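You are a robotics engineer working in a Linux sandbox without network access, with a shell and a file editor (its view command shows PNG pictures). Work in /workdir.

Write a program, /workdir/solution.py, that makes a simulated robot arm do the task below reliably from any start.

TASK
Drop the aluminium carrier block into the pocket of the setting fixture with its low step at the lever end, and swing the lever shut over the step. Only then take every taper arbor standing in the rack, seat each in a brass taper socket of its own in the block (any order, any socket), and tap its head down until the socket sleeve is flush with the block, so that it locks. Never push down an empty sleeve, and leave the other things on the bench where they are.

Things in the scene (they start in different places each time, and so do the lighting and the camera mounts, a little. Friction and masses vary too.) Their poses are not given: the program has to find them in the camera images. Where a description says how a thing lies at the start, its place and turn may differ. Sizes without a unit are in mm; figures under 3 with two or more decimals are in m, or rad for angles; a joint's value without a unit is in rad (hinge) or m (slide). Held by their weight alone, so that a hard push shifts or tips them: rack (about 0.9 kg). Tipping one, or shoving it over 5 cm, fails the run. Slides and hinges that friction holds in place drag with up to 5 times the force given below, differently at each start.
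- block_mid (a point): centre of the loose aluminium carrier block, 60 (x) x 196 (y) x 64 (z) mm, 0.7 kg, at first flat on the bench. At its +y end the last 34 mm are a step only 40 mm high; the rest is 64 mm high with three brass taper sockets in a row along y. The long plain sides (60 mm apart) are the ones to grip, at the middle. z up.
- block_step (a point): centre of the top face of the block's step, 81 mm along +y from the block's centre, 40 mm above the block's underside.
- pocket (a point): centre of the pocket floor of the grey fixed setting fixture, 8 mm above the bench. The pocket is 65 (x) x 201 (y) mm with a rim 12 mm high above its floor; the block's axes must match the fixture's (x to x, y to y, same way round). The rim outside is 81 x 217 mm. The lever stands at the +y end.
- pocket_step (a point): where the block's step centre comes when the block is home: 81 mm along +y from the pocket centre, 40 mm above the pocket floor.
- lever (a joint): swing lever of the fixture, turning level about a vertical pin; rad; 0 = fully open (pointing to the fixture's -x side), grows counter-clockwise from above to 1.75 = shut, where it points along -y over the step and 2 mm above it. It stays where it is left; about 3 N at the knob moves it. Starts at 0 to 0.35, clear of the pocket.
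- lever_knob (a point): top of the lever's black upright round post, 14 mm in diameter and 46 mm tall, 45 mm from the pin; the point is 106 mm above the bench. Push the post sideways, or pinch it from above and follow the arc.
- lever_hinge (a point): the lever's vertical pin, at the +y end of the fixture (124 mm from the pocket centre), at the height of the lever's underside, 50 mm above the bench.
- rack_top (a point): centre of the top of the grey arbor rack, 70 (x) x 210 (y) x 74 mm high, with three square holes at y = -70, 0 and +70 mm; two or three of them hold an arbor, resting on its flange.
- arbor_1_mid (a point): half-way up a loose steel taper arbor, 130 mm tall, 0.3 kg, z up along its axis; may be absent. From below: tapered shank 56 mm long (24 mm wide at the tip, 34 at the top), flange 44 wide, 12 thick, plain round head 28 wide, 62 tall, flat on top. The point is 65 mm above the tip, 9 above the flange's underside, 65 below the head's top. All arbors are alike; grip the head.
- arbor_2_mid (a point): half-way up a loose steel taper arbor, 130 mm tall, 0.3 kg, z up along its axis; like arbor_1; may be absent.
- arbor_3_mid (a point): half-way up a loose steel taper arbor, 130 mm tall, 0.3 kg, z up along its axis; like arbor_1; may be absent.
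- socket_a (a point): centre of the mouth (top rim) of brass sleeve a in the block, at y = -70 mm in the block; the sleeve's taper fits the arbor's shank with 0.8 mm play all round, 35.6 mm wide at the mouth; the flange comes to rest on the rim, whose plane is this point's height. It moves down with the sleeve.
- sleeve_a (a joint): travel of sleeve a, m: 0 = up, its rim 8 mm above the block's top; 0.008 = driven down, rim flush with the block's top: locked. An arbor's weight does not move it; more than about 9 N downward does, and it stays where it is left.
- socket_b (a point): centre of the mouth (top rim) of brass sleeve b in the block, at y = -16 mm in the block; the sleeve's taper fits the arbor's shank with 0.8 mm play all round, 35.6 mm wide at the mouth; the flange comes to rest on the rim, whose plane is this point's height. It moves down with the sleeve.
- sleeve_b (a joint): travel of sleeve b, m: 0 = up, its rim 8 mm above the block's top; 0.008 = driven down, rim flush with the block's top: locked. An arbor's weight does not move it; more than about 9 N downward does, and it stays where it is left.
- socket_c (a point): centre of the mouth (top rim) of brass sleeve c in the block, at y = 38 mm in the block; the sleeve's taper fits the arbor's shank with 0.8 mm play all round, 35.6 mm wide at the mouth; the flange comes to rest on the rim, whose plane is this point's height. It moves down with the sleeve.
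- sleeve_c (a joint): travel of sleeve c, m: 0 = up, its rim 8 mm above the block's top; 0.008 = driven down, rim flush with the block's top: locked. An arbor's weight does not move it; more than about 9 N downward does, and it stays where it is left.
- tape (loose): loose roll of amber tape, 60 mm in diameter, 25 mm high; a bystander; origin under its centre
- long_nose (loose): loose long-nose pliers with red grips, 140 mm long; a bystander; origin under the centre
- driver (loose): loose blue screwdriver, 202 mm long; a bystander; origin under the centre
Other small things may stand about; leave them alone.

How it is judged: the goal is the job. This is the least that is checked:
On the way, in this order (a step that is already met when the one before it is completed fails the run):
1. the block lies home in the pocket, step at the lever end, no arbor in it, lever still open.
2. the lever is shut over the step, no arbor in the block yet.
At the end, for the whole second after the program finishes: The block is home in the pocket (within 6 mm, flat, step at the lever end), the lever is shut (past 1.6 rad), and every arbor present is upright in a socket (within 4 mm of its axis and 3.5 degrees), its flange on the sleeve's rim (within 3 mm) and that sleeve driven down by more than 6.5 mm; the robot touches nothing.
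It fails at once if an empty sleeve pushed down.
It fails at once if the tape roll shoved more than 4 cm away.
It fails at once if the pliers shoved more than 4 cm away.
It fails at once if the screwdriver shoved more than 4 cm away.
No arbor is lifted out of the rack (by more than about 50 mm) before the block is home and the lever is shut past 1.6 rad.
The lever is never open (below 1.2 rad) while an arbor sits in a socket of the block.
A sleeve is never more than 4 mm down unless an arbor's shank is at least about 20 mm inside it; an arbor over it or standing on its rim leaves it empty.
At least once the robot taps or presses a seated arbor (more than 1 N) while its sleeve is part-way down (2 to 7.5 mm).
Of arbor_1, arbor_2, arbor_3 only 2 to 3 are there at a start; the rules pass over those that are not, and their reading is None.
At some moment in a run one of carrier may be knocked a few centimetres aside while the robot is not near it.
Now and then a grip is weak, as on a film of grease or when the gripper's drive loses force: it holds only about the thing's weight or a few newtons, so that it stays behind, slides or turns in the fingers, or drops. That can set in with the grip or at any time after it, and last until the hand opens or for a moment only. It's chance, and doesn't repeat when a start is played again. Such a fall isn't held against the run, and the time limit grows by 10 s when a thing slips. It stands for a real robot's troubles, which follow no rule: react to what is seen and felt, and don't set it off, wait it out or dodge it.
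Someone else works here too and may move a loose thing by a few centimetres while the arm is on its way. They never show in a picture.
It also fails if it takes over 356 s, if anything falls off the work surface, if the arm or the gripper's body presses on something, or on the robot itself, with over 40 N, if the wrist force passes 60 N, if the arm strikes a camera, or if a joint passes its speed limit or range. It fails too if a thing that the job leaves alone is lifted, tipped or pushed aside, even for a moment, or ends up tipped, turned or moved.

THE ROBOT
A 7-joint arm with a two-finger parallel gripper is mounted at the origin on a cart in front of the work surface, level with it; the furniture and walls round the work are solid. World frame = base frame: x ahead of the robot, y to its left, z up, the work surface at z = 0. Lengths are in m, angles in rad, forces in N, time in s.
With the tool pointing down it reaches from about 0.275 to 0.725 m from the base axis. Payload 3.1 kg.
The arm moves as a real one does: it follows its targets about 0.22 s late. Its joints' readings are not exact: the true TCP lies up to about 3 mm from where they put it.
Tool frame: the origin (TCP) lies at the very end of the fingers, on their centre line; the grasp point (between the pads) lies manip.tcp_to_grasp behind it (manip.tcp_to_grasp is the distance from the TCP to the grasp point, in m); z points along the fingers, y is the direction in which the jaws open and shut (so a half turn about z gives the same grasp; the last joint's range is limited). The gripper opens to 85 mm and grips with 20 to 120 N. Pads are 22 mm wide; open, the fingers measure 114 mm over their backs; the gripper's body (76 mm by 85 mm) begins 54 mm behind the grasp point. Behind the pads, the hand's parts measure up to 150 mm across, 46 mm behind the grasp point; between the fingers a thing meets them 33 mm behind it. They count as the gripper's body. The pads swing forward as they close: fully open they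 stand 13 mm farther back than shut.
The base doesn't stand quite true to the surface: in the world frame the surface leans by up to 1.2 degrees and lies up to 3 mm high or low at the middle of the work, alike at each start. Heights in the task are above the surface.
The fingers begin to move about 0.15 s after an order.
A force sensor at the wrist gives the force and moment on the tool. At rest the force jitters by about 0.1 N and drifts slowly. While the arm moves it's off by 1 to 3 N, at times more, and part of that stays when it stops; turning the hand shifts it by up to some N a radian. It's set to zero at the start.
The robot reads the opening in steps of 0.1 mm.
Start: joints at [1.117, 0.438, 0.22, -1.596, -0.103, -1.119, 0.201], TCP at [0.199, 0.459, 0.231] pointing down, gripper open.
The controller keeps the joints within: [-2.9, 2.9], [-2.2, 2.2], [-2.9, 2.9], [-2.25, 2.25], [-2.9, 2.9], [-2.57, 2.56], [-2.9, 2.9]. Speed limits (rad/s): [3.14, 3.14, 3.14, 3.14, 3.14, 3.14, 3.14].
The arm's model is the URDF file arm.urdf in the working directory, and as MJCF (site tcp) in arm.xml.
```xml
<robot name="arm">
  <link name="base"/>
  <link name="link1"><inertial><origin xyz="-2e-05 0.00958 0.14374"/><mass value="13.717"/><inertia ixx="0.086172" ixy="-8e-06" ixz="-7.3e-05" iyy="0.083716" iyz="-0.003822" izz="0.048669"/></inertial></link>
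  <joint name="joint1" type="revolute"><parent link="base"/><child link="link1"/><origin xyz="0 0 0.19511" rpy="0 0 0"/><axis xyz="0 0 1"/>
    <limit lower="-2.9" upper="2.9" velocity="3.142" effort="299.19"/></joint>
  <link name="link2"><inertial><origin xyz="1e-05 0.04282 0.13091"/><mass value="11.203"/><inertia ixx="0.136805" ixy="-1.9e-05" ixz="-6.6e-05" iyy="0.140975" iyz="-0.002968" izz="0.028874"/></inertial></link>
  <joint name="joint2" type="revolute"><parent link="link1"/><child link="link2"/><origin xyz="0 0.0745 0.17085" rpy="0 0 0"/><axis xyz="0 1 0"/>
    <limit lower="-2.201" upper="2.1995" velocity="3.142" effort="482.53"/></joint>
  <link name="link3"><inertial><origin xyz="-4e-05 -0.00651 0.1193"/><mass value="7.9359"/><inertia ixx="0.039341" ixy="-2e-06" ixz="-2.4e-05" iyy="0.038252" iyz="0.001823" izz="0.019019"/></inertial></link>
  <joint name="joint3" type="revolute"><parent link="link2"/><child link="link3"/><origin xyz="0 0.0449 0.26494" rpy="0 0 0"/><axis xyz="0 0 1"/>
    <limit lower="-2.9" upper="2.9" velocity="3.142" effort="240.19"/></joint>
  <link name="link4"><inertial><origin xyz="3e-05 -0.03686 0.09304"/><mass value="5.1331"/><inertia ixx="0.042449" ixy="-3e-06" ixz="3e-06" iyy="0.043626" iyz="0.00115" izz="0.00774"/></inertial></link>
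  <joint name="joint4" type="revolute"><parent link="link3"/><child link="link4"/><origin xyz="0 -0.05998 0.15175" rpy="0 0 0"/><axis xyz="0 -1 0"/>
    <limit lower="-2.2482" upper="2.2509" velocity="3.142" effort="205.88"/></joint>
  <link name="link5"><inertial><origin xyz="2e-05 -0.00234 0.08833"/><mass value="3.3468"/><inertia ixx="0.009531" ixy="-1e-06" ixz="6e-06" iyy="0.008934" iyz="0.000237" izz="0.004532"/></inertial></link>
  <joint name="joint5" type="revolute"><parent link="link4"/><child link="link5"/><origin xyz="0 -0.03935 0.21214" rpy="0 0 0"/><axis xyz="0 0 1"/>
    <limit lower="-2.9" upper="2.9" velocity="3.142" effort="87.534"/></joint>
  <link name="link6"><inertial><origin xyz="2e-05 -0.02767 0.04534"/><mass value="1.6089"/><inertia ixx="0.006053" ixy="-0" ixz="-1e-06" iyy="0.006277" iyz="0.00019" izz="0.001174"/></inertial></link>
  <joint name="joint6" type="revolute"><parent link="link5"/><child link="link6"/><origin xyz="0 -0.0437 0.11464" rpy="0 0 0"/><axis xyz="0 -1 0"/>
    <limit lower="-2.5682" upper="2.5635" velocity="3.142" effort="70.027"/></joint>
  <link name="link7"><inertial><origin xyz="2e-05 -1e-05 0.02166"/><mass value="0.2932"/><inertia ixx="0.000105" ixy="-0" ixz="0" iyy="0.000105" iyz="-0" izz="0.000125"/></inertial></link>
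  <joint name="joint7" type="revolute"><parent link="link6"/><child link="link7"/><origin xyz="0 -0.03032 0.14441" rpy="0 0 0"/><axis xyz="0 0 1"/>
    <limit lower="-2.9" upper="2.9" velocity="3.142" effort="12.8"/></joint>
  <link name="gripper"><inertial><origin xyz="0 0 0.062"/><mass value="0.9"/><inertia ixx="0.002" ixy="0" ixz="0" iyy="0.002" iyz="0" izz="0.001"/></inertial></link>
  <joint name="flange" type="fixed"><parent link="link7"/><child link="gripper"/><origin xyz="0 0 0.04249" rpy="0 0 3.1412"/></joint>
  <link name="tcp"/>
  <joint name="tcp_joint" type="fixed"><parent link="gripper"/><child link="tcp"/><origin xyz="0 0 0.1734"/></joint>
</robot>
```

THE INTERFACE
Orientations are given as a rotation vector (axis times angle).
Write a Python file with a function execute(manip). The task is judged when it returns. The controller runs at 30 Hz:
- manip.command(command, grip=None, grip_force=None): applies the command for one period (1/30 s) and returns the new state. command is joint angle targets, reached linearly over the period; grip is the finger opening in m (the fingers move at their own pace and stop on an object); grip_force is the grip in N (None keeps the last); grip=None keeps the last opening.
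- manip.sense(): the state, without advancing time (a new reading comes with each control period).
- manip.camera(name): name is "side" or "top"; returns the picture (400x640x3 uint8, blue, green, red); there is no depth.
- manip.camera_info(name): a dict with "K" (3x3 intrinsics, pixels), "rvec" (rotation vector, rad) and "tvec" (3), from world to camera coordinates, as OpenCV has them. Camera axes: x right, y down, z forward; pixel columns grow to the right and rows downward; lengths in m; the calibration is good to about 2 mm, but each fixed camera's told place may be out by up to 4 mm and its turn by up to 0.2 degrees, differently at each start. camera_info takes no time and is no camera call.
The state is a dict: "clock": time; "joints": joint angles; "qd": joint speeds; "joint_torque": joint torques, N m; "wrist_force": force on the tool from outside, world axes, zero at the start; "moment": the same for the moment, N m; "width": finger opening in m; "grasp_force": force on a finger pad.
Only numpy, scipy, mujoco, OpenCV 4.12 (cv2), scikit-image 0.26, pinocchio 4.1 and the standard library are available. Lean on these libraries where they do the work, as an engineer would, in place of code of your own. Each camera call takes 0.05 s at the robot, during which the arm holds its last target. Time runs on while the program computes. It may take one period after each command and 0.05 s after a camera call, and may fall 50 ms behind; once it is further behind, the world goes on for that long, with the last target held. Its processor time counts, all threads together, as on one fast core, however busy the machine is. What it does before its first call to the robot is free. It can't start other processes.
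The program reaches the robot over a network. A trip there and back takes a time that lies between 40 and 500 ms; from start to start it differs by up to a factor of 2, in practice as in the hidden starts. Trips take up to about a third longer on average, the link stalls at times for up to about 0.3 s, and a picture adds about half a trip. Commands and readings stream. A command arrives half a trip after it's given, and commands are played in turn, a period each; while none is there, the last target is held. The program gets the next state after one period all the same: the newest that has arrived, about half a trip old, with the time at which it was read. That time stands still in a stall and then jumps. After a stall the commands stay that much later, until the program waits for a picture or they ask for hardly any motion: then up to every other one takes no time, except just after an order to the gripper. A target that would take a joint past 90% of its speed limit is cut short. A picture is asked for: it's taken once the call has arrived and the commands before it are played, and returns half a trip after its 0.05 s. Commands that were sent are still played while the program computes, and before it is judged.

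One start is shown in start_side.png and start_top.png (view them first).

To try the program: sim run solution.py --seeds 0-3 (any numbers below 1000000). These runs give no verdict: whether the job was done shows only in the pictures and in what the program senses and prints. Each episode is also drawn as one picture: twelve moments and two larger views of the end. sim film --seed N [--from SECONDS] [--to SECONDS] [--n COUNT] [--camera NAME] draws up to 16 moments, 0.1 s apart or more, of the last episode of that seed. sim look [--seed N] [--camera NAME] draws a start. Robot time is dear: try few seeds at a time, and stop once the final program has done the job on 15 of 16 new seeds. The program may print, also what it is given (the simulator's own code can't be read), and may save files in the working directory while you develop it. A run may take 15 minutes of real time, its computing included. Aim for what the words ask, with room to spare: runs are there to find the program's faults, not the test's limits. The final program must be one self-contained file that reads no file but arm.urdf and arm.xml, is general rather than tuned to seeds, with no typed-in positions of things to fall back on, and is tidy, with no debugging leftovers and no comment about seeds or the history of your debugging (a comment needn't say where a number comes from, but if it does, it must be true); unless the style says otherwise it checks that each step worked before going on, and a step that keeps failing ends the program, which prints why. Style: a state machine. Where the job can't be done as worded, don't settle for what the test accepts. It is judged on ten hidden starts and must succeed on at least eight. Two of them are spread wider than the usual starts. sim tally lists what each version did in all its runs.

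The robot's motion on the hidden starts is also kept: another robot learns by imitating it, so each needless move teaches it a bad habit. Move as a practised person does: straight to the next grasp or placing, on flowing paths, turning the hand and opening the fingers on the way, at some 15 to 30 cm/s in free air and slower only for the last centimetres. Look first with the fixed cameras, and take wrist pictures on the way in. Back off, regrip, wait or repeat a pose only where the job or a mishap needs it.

View /workdir/start_side.png

View /workdir/start_top.png

```bash
cd /workdir; ls -la; cat arm.xml; sim --help; sim run --help; sim look --help; sim film --help; nproc; python --version
```

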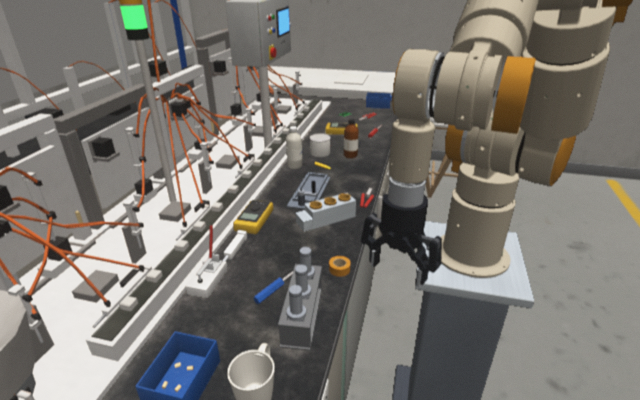

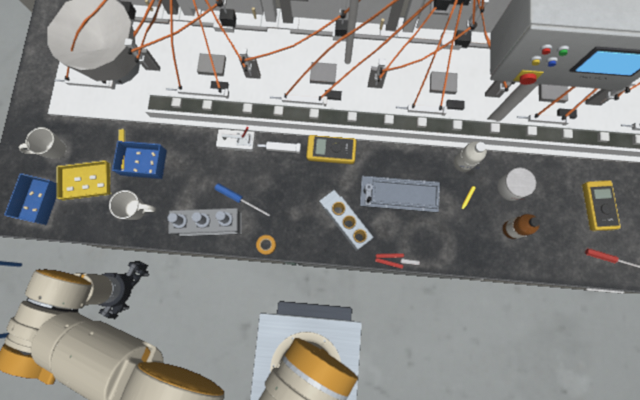

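```text
total 740
drwxr-xr-x  3 agent agent   4096 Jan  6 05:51 .
drwxr-xr-x 23 root  root    4096 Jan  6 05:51 ..
-rw-r--r--  1 agent agent   3505 Jan  1  1970 arm.urdf
-rw-r--r--  1 agent agent   2438 Jan  1  1970 arm.xml
drwxr-xr-x  2 agent agent   4096 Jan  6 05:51 pics
-rw-r--r--  1 agent agent 407544 Jan  1  1970 start_side.png
-rw-r--r--  1 agent agent 325035 Jan  1  1970 start_top.png
<mujoco model="arm">
  <compiler angle="radian" eulerseq="XYZ"/>
  <worldbody>
    <body name="link1" pos="0 0 0.19511" euler="0 0 0">
      <joint name="joint1" axis="0 0 1" range="-2.9 2.9" armature="8.4"/>
      <inertial pos="-2e-05 0.00958 0.14374" mass="13.717" fullinertia="0.086172 0.083716 0.048669 -8e-06 -7.3e-05 -0.003822"/>
      <body name="link2" pos="0 0.0745 0.17085" euler="0 0 0">
        <joint name="joint2" axis="0 1 0" range="-2.201 2.1995" armature="14.5"/>
        <inertial pos="1e-05 0.04282 0.13091" mass="11.203" fullinertia="0.136805 0.140975 0.028874 -1.9e-05 -6.6e-05 -0.002968"/>
        <body name="link3" pos="0 0.0449 0.26494" euler="0 0 0">
          <joint name="joint3" axis="0 0 1" range="-2.9 2.9" armature="4.78"/>
          <inertial pos="-4e-05 -0.00651 0.1193" mass="7.9359" fullinertia="0.039341 0.038252 0.019019 -2e-06 -2.4e-05 0.001823"/>
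          <body name="link4" pos="0 -0.05998 0.15175" euler="0 0 0">
            <joint name="joint4" axis="0 -1 0" range="-2.2482 2.2509" armature="4.61"/>
            <inertial pos="3e-05 -0.03686 0.09304" mass="5.1331" fullinertia="0.042449 0.043626 0.00774 -3e-06 3e-06 0.00115"/>
            <body name="link5" pos="0 -0.03935 0.21214" euler="0 0 0">
              <joint name="joint5" axis="0 0 1" range="-2.9 2.9" armature="0.95"/>
              <inertial pos="2e-05 -0.00234 0.08833" mass="3.3468" fullinertia="0.009531 0.008934 0.004532 -1e-06 6e-06 0.000237"/>
              <body name="link6" pos="0 -0.0437 0.11464" euler="0 0 0">
                <joint name="joint6" axis="0 -1 0" range="-2.5682 2.5635" armature="0.617"/>
                <inertial pos="2e-05 -0.02767 0.04534" mass="1.6089" fullinertia="0.006053 0.006277 0.001174 -0 -1e-06 0.00019"/>
                <body name="link7" pos="0 -0.03032 0.14441" euler="0 0 0">
                  <joint name="joint7" axis="0 0 1" range="-2.9 2.9" armature="0.0614"/>
                  <inertial pos="2e-05 -1e-05 0.02166" mass="0.2932" fullinertia="0.000105 0.000105 0.000125 -0 0 -0"/>
                  <body name="gripper" pos="0 0 0.04249" euler="0 0 3.1412">
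                    <inertial pos="0 0 0.062" mass="0.9" diaginertia="0.002 0.002 0.001"/>
                    <site name="tcp" pos="0 0 0.1734"/>
                  </body>
                </body>
              </body>
            </body>
          </body>
        </body>
      </body>
    </body>
  </worldbody>
</mujoco>usage: sim [-h] {run,look,film,tally} ...

positional arguments:
  {run,look,film,tally}

options:
  -h, --help            show this help message and exit
usage: sim run [-h] [--seeds SEEDS] [--film] program

positional arguments:
  program

options:
  -h, --help     show this help message and exit
  --seeds SEEDS
  --film
usage: sim look [-h] [--seed SEED] [--camera CAMERA]

options:
  -h, --help       show this help message and exit
  --seed SEED
  --camera CAMERA
usage: sim film [-h] [--seed SEED] [--from START] [--to STOP] [--n N]
                [--camera CAMERA]

options:
  -h, --help       show this help message and exit
  --seed SEED
  --from START
  --to STOP
  --n N
  --camera CAMERA
4
Python 3.13.15
```

```bash
cd /workdir; ls -la . pics; sim tally; time sim look --seed 1; sim look --seed 2 --camera top; ls -la pics
```

```text
.:
total 740
drwxr-xr-x  3 agent agent   4096 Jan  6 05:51 .
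drwxr-xr-x 23 root  root    4096 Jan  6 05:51 ..
-rw-r--r--  1 agent agent   3505 Jan  1  1970 arm.urdf
-rw-r--r--  1 agent agent   2438 Jan  1  1970 arm.xml
drwxr-xr-x  2 agent agent   4096 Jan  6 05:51 pics
-rw-r--r--  1 agent agent 407544 Jan  1  1970 start_side.png
-rw-r--r--  1 agent agent 325035 Jan  1  1970 start_top.png

pics:
total 8
drwxr-xr-x 2 agent agent 4096 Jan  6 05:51 .
drwxr-xr-x 3 agent agent 4096 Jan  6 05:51 ..
no runs yet
picture: /workdir/pics/look_1.png
picture: /workdir/pics/look_2.png
total 720
drwxr-xr-x 2 agent agent   4096 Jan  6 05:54 .
drwxr-xr-x 3 agent agent   4096 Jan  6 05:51 ..
-rw-r--r-- 1 agent agent 408645 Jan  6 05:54 look_1.png
-rw-r--r-- 1 agent agent 318475 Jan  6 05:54 look_2.png

real	0m7.062s
user	0m0.049s
sys	0m0.017s
```

```bash
cd /workdir; mkdir -p data; cat > grab.py <<'E'
import numpy as np, cv2, pickle, os, glob, time
def execute(manip):
    d={'t2g':manip.tcp_to_grasp,'s':manip.sense()}
    for c in ('top','side'):
        d[c+'_info']=manip.camera_info(c)
        d[c]=[]
        for i in range(2):
            d[c].append(manip.camera(c)); print(manip.sense()['clock'])
    print(d['t2g'],d['s'],d['top_info'],d['side_info'],[a for a in dir(manip) if a[0]!='_'])
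    n='data/g_%d.pkl'%time.time_ns()
    print(n)
    pickle.dump(d,open(n,'wb'))
E
time sim run grab.py --seeds 0-3; ls data pics
```

```text
seed 0: ran (2.48 s)
  peaks (forces smoothed over 0.04 s; joint_speed as a share of its limit): {'wrist_N': 0.22, 'joint_speed': 0.0}
  printed:
    0.2167
    0.525
    0.825
    1.0917
    0.0187 {'clock': 0.0, 'joints': array([ 1.11726498,  0.43796476,  0.22058057, -1.60161778, -0.10172175,
           -1.11935582,  0.20130855]), 'qd': array([-0.00731052, -0.00237129, -0.0060895 , -0.00055724,  0.00054072,
            0.00506929,  0.00070342]), 'joint_torque': array([ 5.62699369e-01, -8.85228716e+01, -3.32334577e+00,  2.07801262e+01,
           -1.80854253e+00, -5.33870998e-02,  5.77284066e-02]), 'wrist_force': array([0., 0., 0.]), 'moment': array([-0.00355448, -0.00229917, -0.0053465 ]), 'grasp_force': 0.0, 'width': 0.0854} {'K': array([[440.20999017,   0.        , 320.03773566],
           [  0.        , 440.20999017, 200.13213707],
           [  0.        ,   0.        ,   1.        ]]), 'rvec': array([ 2.11187646, -2.10516872,  0.21019538]), 'tvec': array([-0.0057258 ,  0.51177219,  1.31073547])} {'K': array([[415.44489297,   0.        , 315.57473182],
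           [  0.        , 415.44489297, 202.07783687],
           [  0.        ,   0.        ,   1.        ]]), 'rvec': array([ 0.34138635, -2.5535853 ,  1.49323631]), 'tvec': array([0.46000703, 0.14764252, 1.22429468])} ['Unreachable', 'camera', 'camera_info', 'command', 'sense', 'tcp_to_grasp']
    data/g_1799215339120227428.pkl
seed 1: ran (2.52 s)
  peaks (forces smoothed over 0.04 s; joint_speed as a share of its limit): {'wrist_N': 0.22, 'joint_speed': 0.0}
  printed:
    0.2083
    0.525
    0.825
    1.1333
    0.0187 {'clock': 0.0, 'joints': array([ 1.11727074,  0.43797004,  0.22057254, -1.60162351, -0.10172012,
           -1.11934058,  0.20129716]), 'qd': array([-0.00680058, -0.00107622,  0.00056366,  0.00245954,  0.00097846,
            0.00242231,  0.00170248]), 'joint_torque': array([ 5.71116766e-01, -8.84602382e+01, -3.29323559e+00,  2.08546843e+01,
           -1.75274947e+00, -2.93314757e-02,  5.67477356e-02]), 'wrist_force': array([0., 0., 0.]), 'moment': array([ 0.00527598, -0.01207119,  0.00357138]), 'grasp_force': 0.0, 'width': 0.0854} {'K': array([[440.20999017,   0.        , 320.03773566],
           [  0.        , 440.20999017, 200.13213707],
           [  0.        ,   0.        ,   1.        ]]), 'rvec': array([ 2.1027309 , -2.14451274,  0.18972304]), 'tvec': array([-0.01430554,  0.48169345,  1.31946315])} {'K': array([[415.44489297,   0.        , 315.57473182],
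           [  0.        , 415.44489297, 202.07783687],
           [  0.        ,   0.        ,   1.        ]]), 'rvec': array([ 0.32888215, -2.58262611,  1.47749042]), 'tvec': array([0.45753884, 0.14181705, 1.2464698 ])} ['Unreachable', 'camera', 'camera_info', 'command', 'sense', 'tcp_to_grasp']
    data/g_1799215338535541095.pkl
seed 2: ran (2.53 s)
  peaks (forces smoothed over 0.04 s; joint_speed as a share of its limit): {'wrist_N': 0.22, 'joint_speed': 0.0}
  printed:
    0.2167
    0.5417
    0.8417
    1.1417
    0.0187 {'clock': 0.0, 'joints': array([ 1.11727849,  0.43797024,  0.22057624, -1.60161832, -0.10172639,
           -1.11933596,  0.201301  ]), 'qd': array([-0.00164948,  0.00031513, -0.00111164, -0.00309953,  0.00054797,
            0.00064297,  0.00062453]), 'joint_torque': array([ 5.61569438e-01, -8.85177285e+01, -3.38684620e+00,  2.07794431e+01,
           -1.79138343e+00, -4.91362583e-02, -1.00195474e-02]), 'wrist_force': array([0., 0., 0.]), 'moment': array([ 0.00132874,  0.0069321 , -0.00377548]), 'grasp_force': 0.0, 'width': 0.0854} {'K': array([[440.20999017,   0.        , 320.03773566],
           [  0.        , 440.20999017, 200.13213707],
           [  0.        ,   0.        ,   1.        ]]), 'rvec': array([ 2.07621968, -2.14034035,  0.19589561]), 'tvec': array([-0.00149574,  0.49593888,  1.33956924])} {'K': array([[415.44489297,   0.        , 315.57473182],
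           [  0.        , 415.44489297, 202.07783687],
           [  0.        ,   0.        ,   1.        ]]), 'rvec': array([ 0.33939262, -2.56146747,  1.46835785]), 'tvec': array([0.48883336, 0.14368302, 1.22620117])} ['Unreachable', 'camera', 'camera_info', 'command', 'sense', 'tcp_to_grasp']
    data/g_1799215338360777023.pkl
seed 3: ran (2.44 s)
  peaks (forces smoothed over 0.04 s; joint_speed as a share of its limit): {'wrist_N': 0.22, 'joint_speed': 0.0}
  printed:
    0.2
    0.5
    0.775
    1.0667
    0.0187 {'clock': 0.0, 'joints': array([ 1.11727291,  0.4379692 ,  0.22057049, -1.60161897, -0.10171237,
           -1.11934362,  0.20130282]), 'qd': array([-0.00346976,  0.00100338, -0.00388964, -0.0022876 , -0.00114151,
           -0.00234649,  0.00016977]), 'joint_torque': array([ 6.25158693e-01, -8.84909819e+01, -3.35414598e+00,  2.07222429e+01,
           -1.79301179e+00, -1.27822455e-02,  6.98195997e-02]), 'wrist_force': array([0., 0., 0.]), 'moment': array([-0.00351139, -0.00488147, -0.00746461]), 'grasp_force': 0.0, 'width': 0.0854} {'K': array([[440.20999017,   0.        , 320.03773566],
           [  0.        , 440.20999017, 200.13213707],
           [  0.        ,   0.        ,   1.        ]]), 'rvec': array([ 2.1001251 , -2.12948652,  0.18448362]), 'tvec': array([-0.00812979,  0.49471146,  1.33787007])} {'K': array([[415.44489297,   0.        , 315.57473182],
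           [  0.        , 415.44489297, 202.07783687],
           [  0.        ,   0.        ,   1.        ]]), 'rvec': array([ 0.42332706, -2.57063914,  1.47537108]), 'tvec': array([0.46810921, 0.15904885, 1.22420277])} ['Unreachable', 'camera', 'camera_info', 'command', 'sense', 'tcp_to_grasp']
    data/g_1799215339502957894.pkl
4 run
data:
g_1799215338360777023.pkl
g_1799215338535541095.pkl
g_1799215339120227428.pkl
g_1799215339502957894.pkl

pics:
look_1.png
look_2.png

real	0m11.352s
user	0m0.059s
sys	0m0.015s
```

```bash
cd /workdir; cat > collect.sh <<'E'
#!/bin/bash
sim run grab.py --seeds $1 | awk '/^seed/{s=$2; sub(":","",s)} /data\/g_/{print $1, "data/s" s ".pkl"}' | while read a b; do mv $a $b; done
E
chmod +x collect.sh
cd data; mv g_1799215339120227428.pkl s0.pkl; mv g_1799215338535541095.pkl s1.pkl; mv g_1799215338360777023.pkl s2.pkl; mv g_1799215339502957894.pkl s3.pkl; cd ..
./collect.sh 4-15; ls data
cat > v.py <<'E'
import pickle,cv2,numpy as np
T=[];S=[]
for s in range(16):
    d=pickle.load(open(f'data/s{s}.pkl','rb'))
    T.append(d['top'][0][110:300,110:530]); S.append(d['side'][0][130:380,220:420])
    if s<3:
      for c in('top','side'):
        i=d[c+'_info'];R=cv2.Rodrigues(i['rvec'])[0];print(c,-R.T@i['tvec'],np.std(d[c][0].astype(float)-d[c][1])/1.414)
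cv2.imwrite('pics/T.png',np.vstack([np.hstack(T[i:i+4]) for i in range(0,16,4)]))
cv2.imwrite('pics/S.png',np.vstack([np.hstack(S[i:i+8]) for i in range(0,16,8)]))
d=pickle.load(open(f'data/s0.pkl','rb'))
cv2.imwrite('pics/z1.png',cv2.resize(d['top'][0][160:280,150:460],None,fx=6,fy=6,interpolation=cv2.INTER_CUBIC))
cv2.imwrite('pics/z2.png',cv2.resize(d['side'][0][160:360,240:400],None,fx=6,fy=6,interpolation=cv2.INTER_CUBIC))
E
python v.py
```

View /workdir/pics/T.png

View /workdir/pics/S.png

View /workdir/pics/z1.png

View /workdir/pics/z2.png

```text
s0.pkl
s1.pkl
s10.pkl
s11.pkl
s12.pkl
s13.pkl
s14.pkl
s15.pkl
s2.pkl
s3.pkl
s4.pkl
s5.pkl
s6.pkl
s7.pkl
s8.pkl
s9.pkl
top [ 0.23135504 -0.01597532  1.38787272] 0.5791119072988091
side [0.14753945 1.08045813 0.73698343] 1.4155789009910569
top [ 0.23363232 -0.02738946  1.38487617] 0.5774959680539771
side [0.1648506  1.08541155 0.76016239] 1.3849621384006099
top [ 0.21790335 -0.0342405   1.4112934 ] 0.5977278416521247
side [0.16942565 1.07918311 0.75487147] 1.3774056698639048
```

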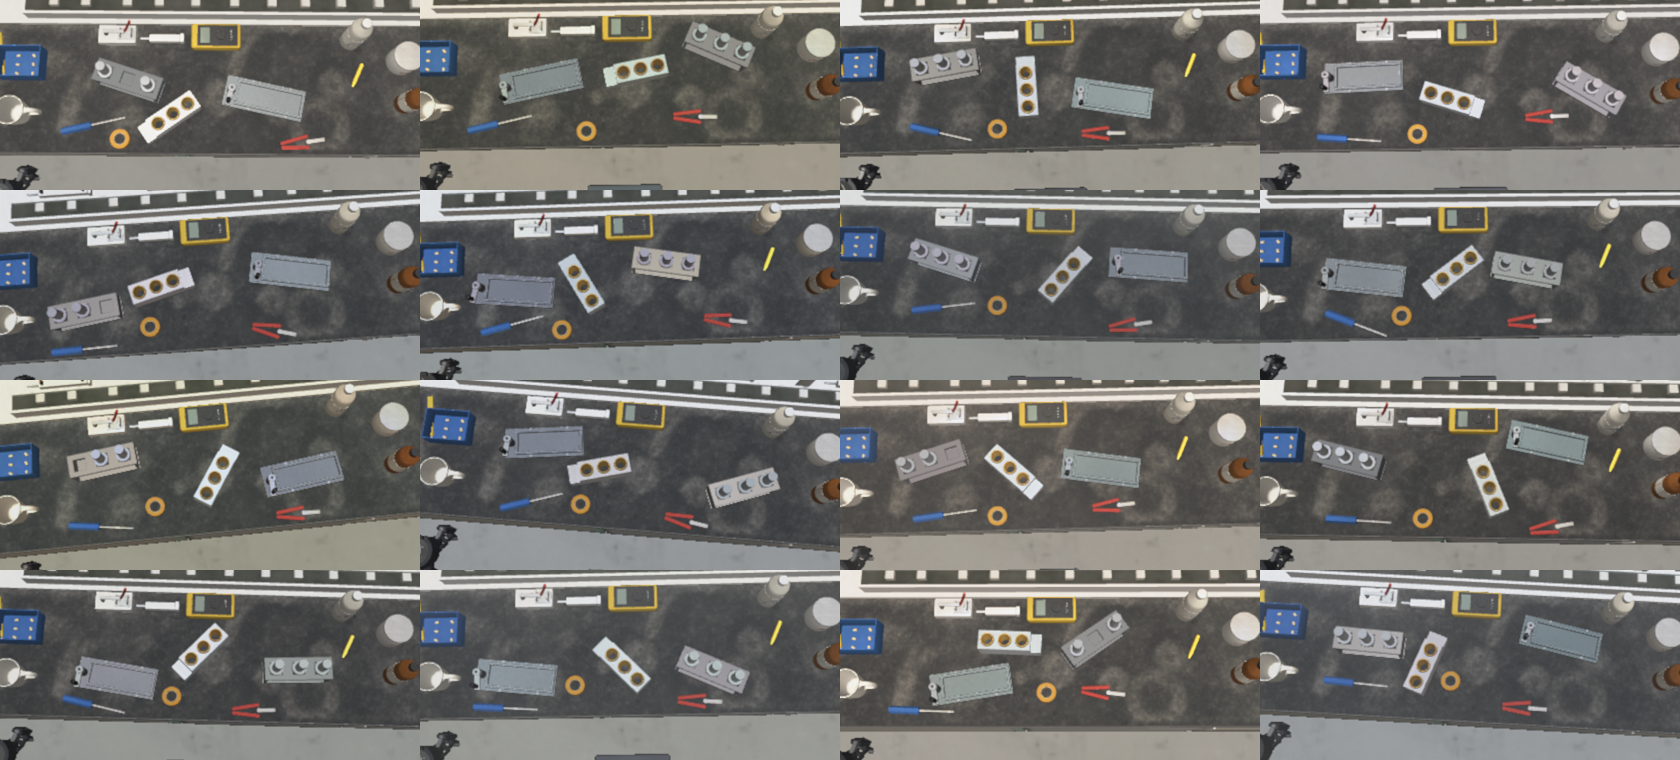

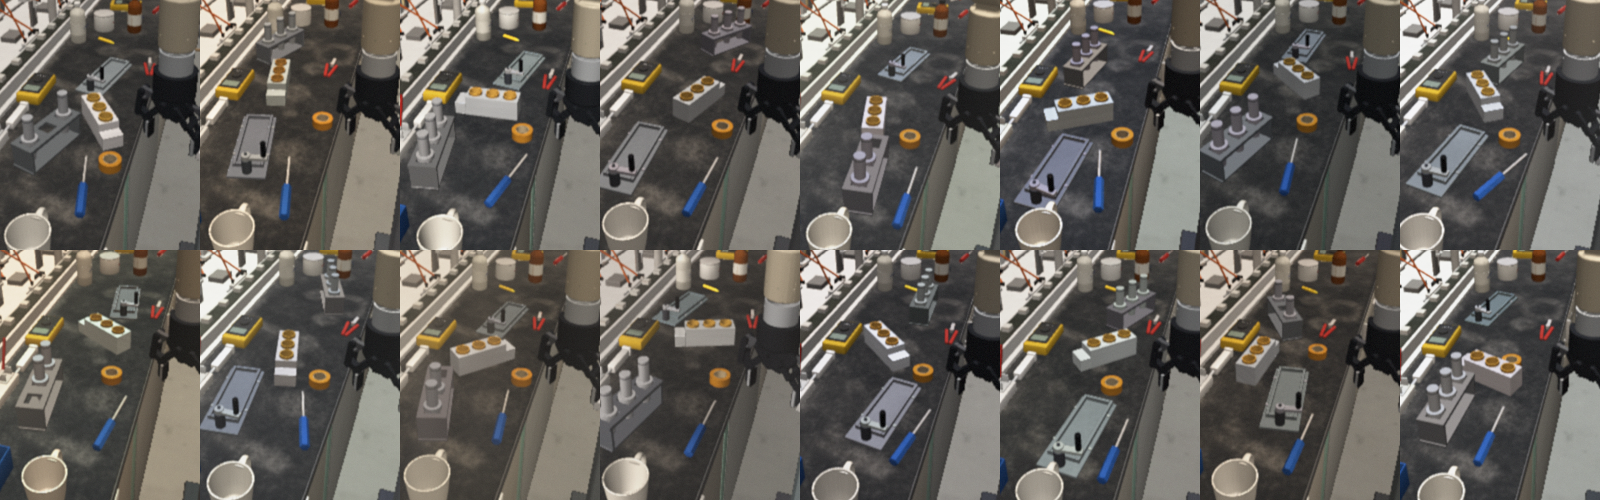

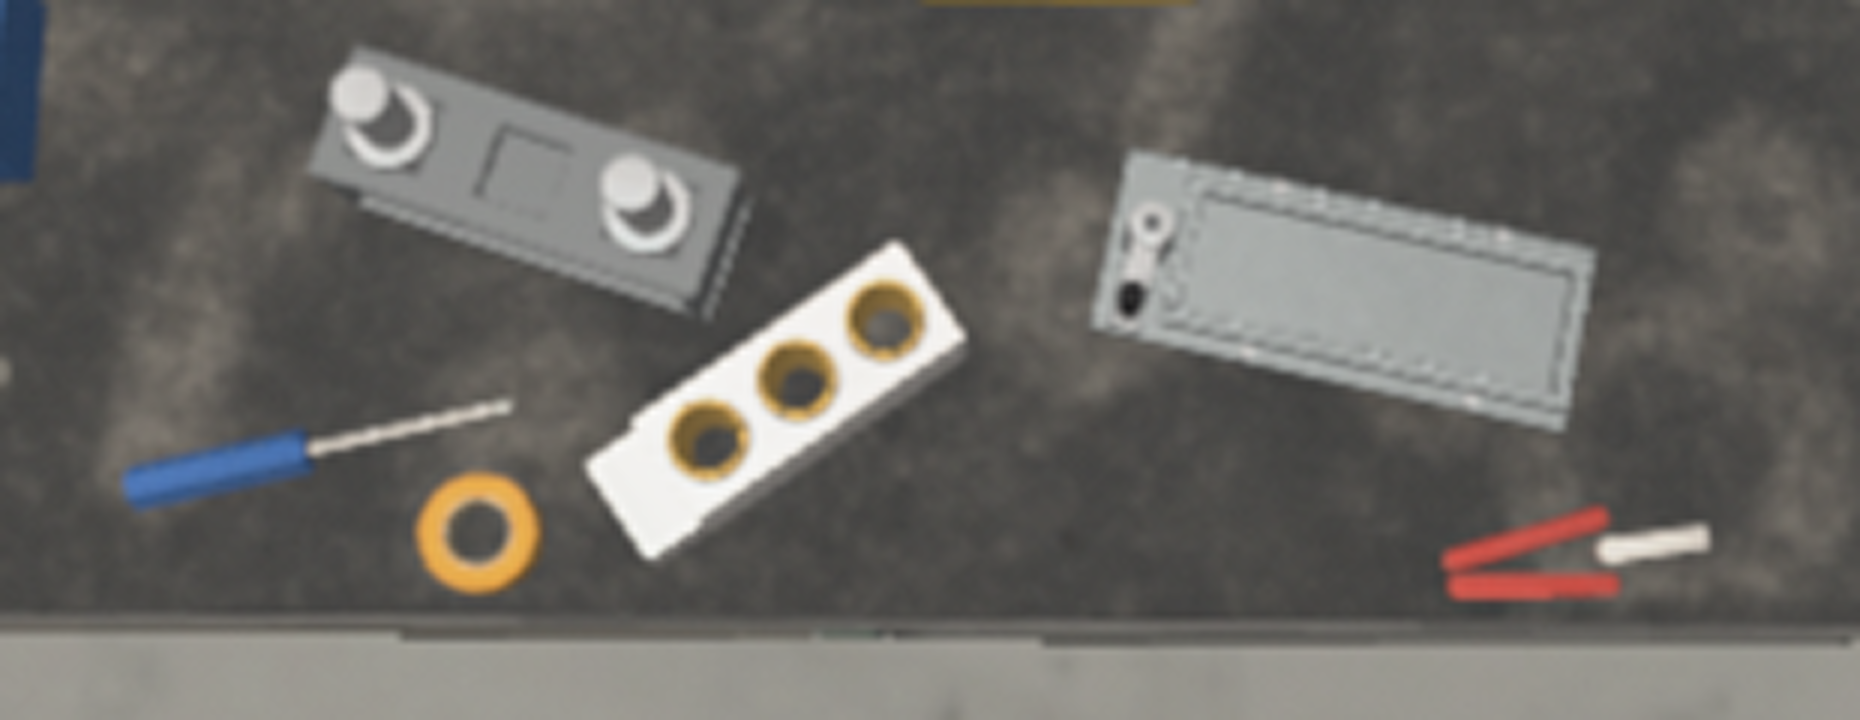

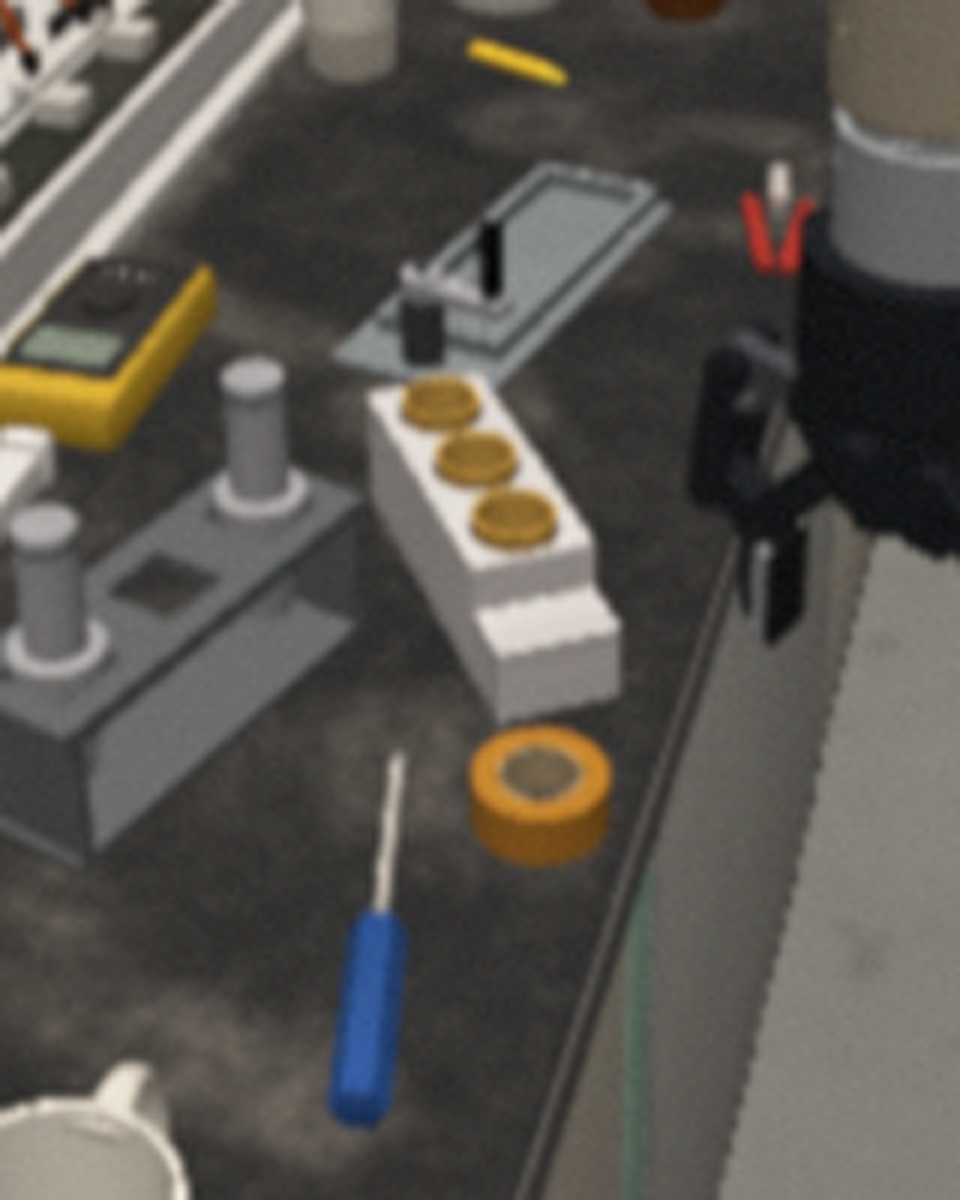

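```bash
cd /workdir; cat > v.py <<'E'
import pickle,cv2,numpy as np
D=[pickle.load(open(f'data/s{s}.pkl','rb')) for s in range(16)]
def crop(s,x,y):
    im=np.mean(D[s]['side'],0).astype(np.uint8)
    return cv2.resize(im[y:y+110,x:x+100],None,fx=6,fy=6,interpolation=cv2.INTER_CUBIC)
cv2.imwrite('pics/z1.png',np.vstack([np.hstack([crop(13,245,265),crop(12,235,250),crop(14,255,225)]),np.hstack([crop(8,215,210),crop(4,235,240),crop(11,200,230)])]))
# scatter of the bench texture between starts
for c in ('top','side'):
  W=[]
  for d in D:
    i=d[c+'_info'];R=cv2.Rodrigues(i['rvec'])[0]
    H=i['K']@np.c_[R[:,0],R[:,1],i['tvec']+R[:,2]*.03]@np.array([[.001,0,.6],[0,.001,-.12],[0,0,1]])
    W.append(cv2.warpPerspective(cv2.cvtColor(d[c][0],cv2.COLOR_BGR2GRAY),H,(200,450),flags=cv2.WARP_INVERSE_MAP|cv2.INTER_CUBIC).astype(np.float32))
  o=[]
  for w in W:
    r=cv2.matchTemplate(w,W[2][60:-20,20:-20],cv2.TM_CCOEFF_NORMED);o.append(cv2.minMaxLoc(r)[3])
  o=np.array(o,float);print(c,(o-o.mean(0)).round(0).T)
E
python v.py
```

View /workdir/pics/z1.png

```text
top [[ 3. -3.  4. -1. -4.  0. -1. -2. -1.  5.  0. -7.  0.  7. -2.  0.]
 [-1.  4.  1. -4.  1. -1. -0. -1. -3. -0.  1. -1.  2.  2.  5.  2.]]
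side [[-7.  0.  2.  2.  0. -1.  1. -2.  0. -2. -2.  9.  3. -3.  2. -3.]
 [10. -6.  8. -8. -2. -2. -4.  2. -8.  8.  6. -2. -2. -4. -2.  4.]]
```

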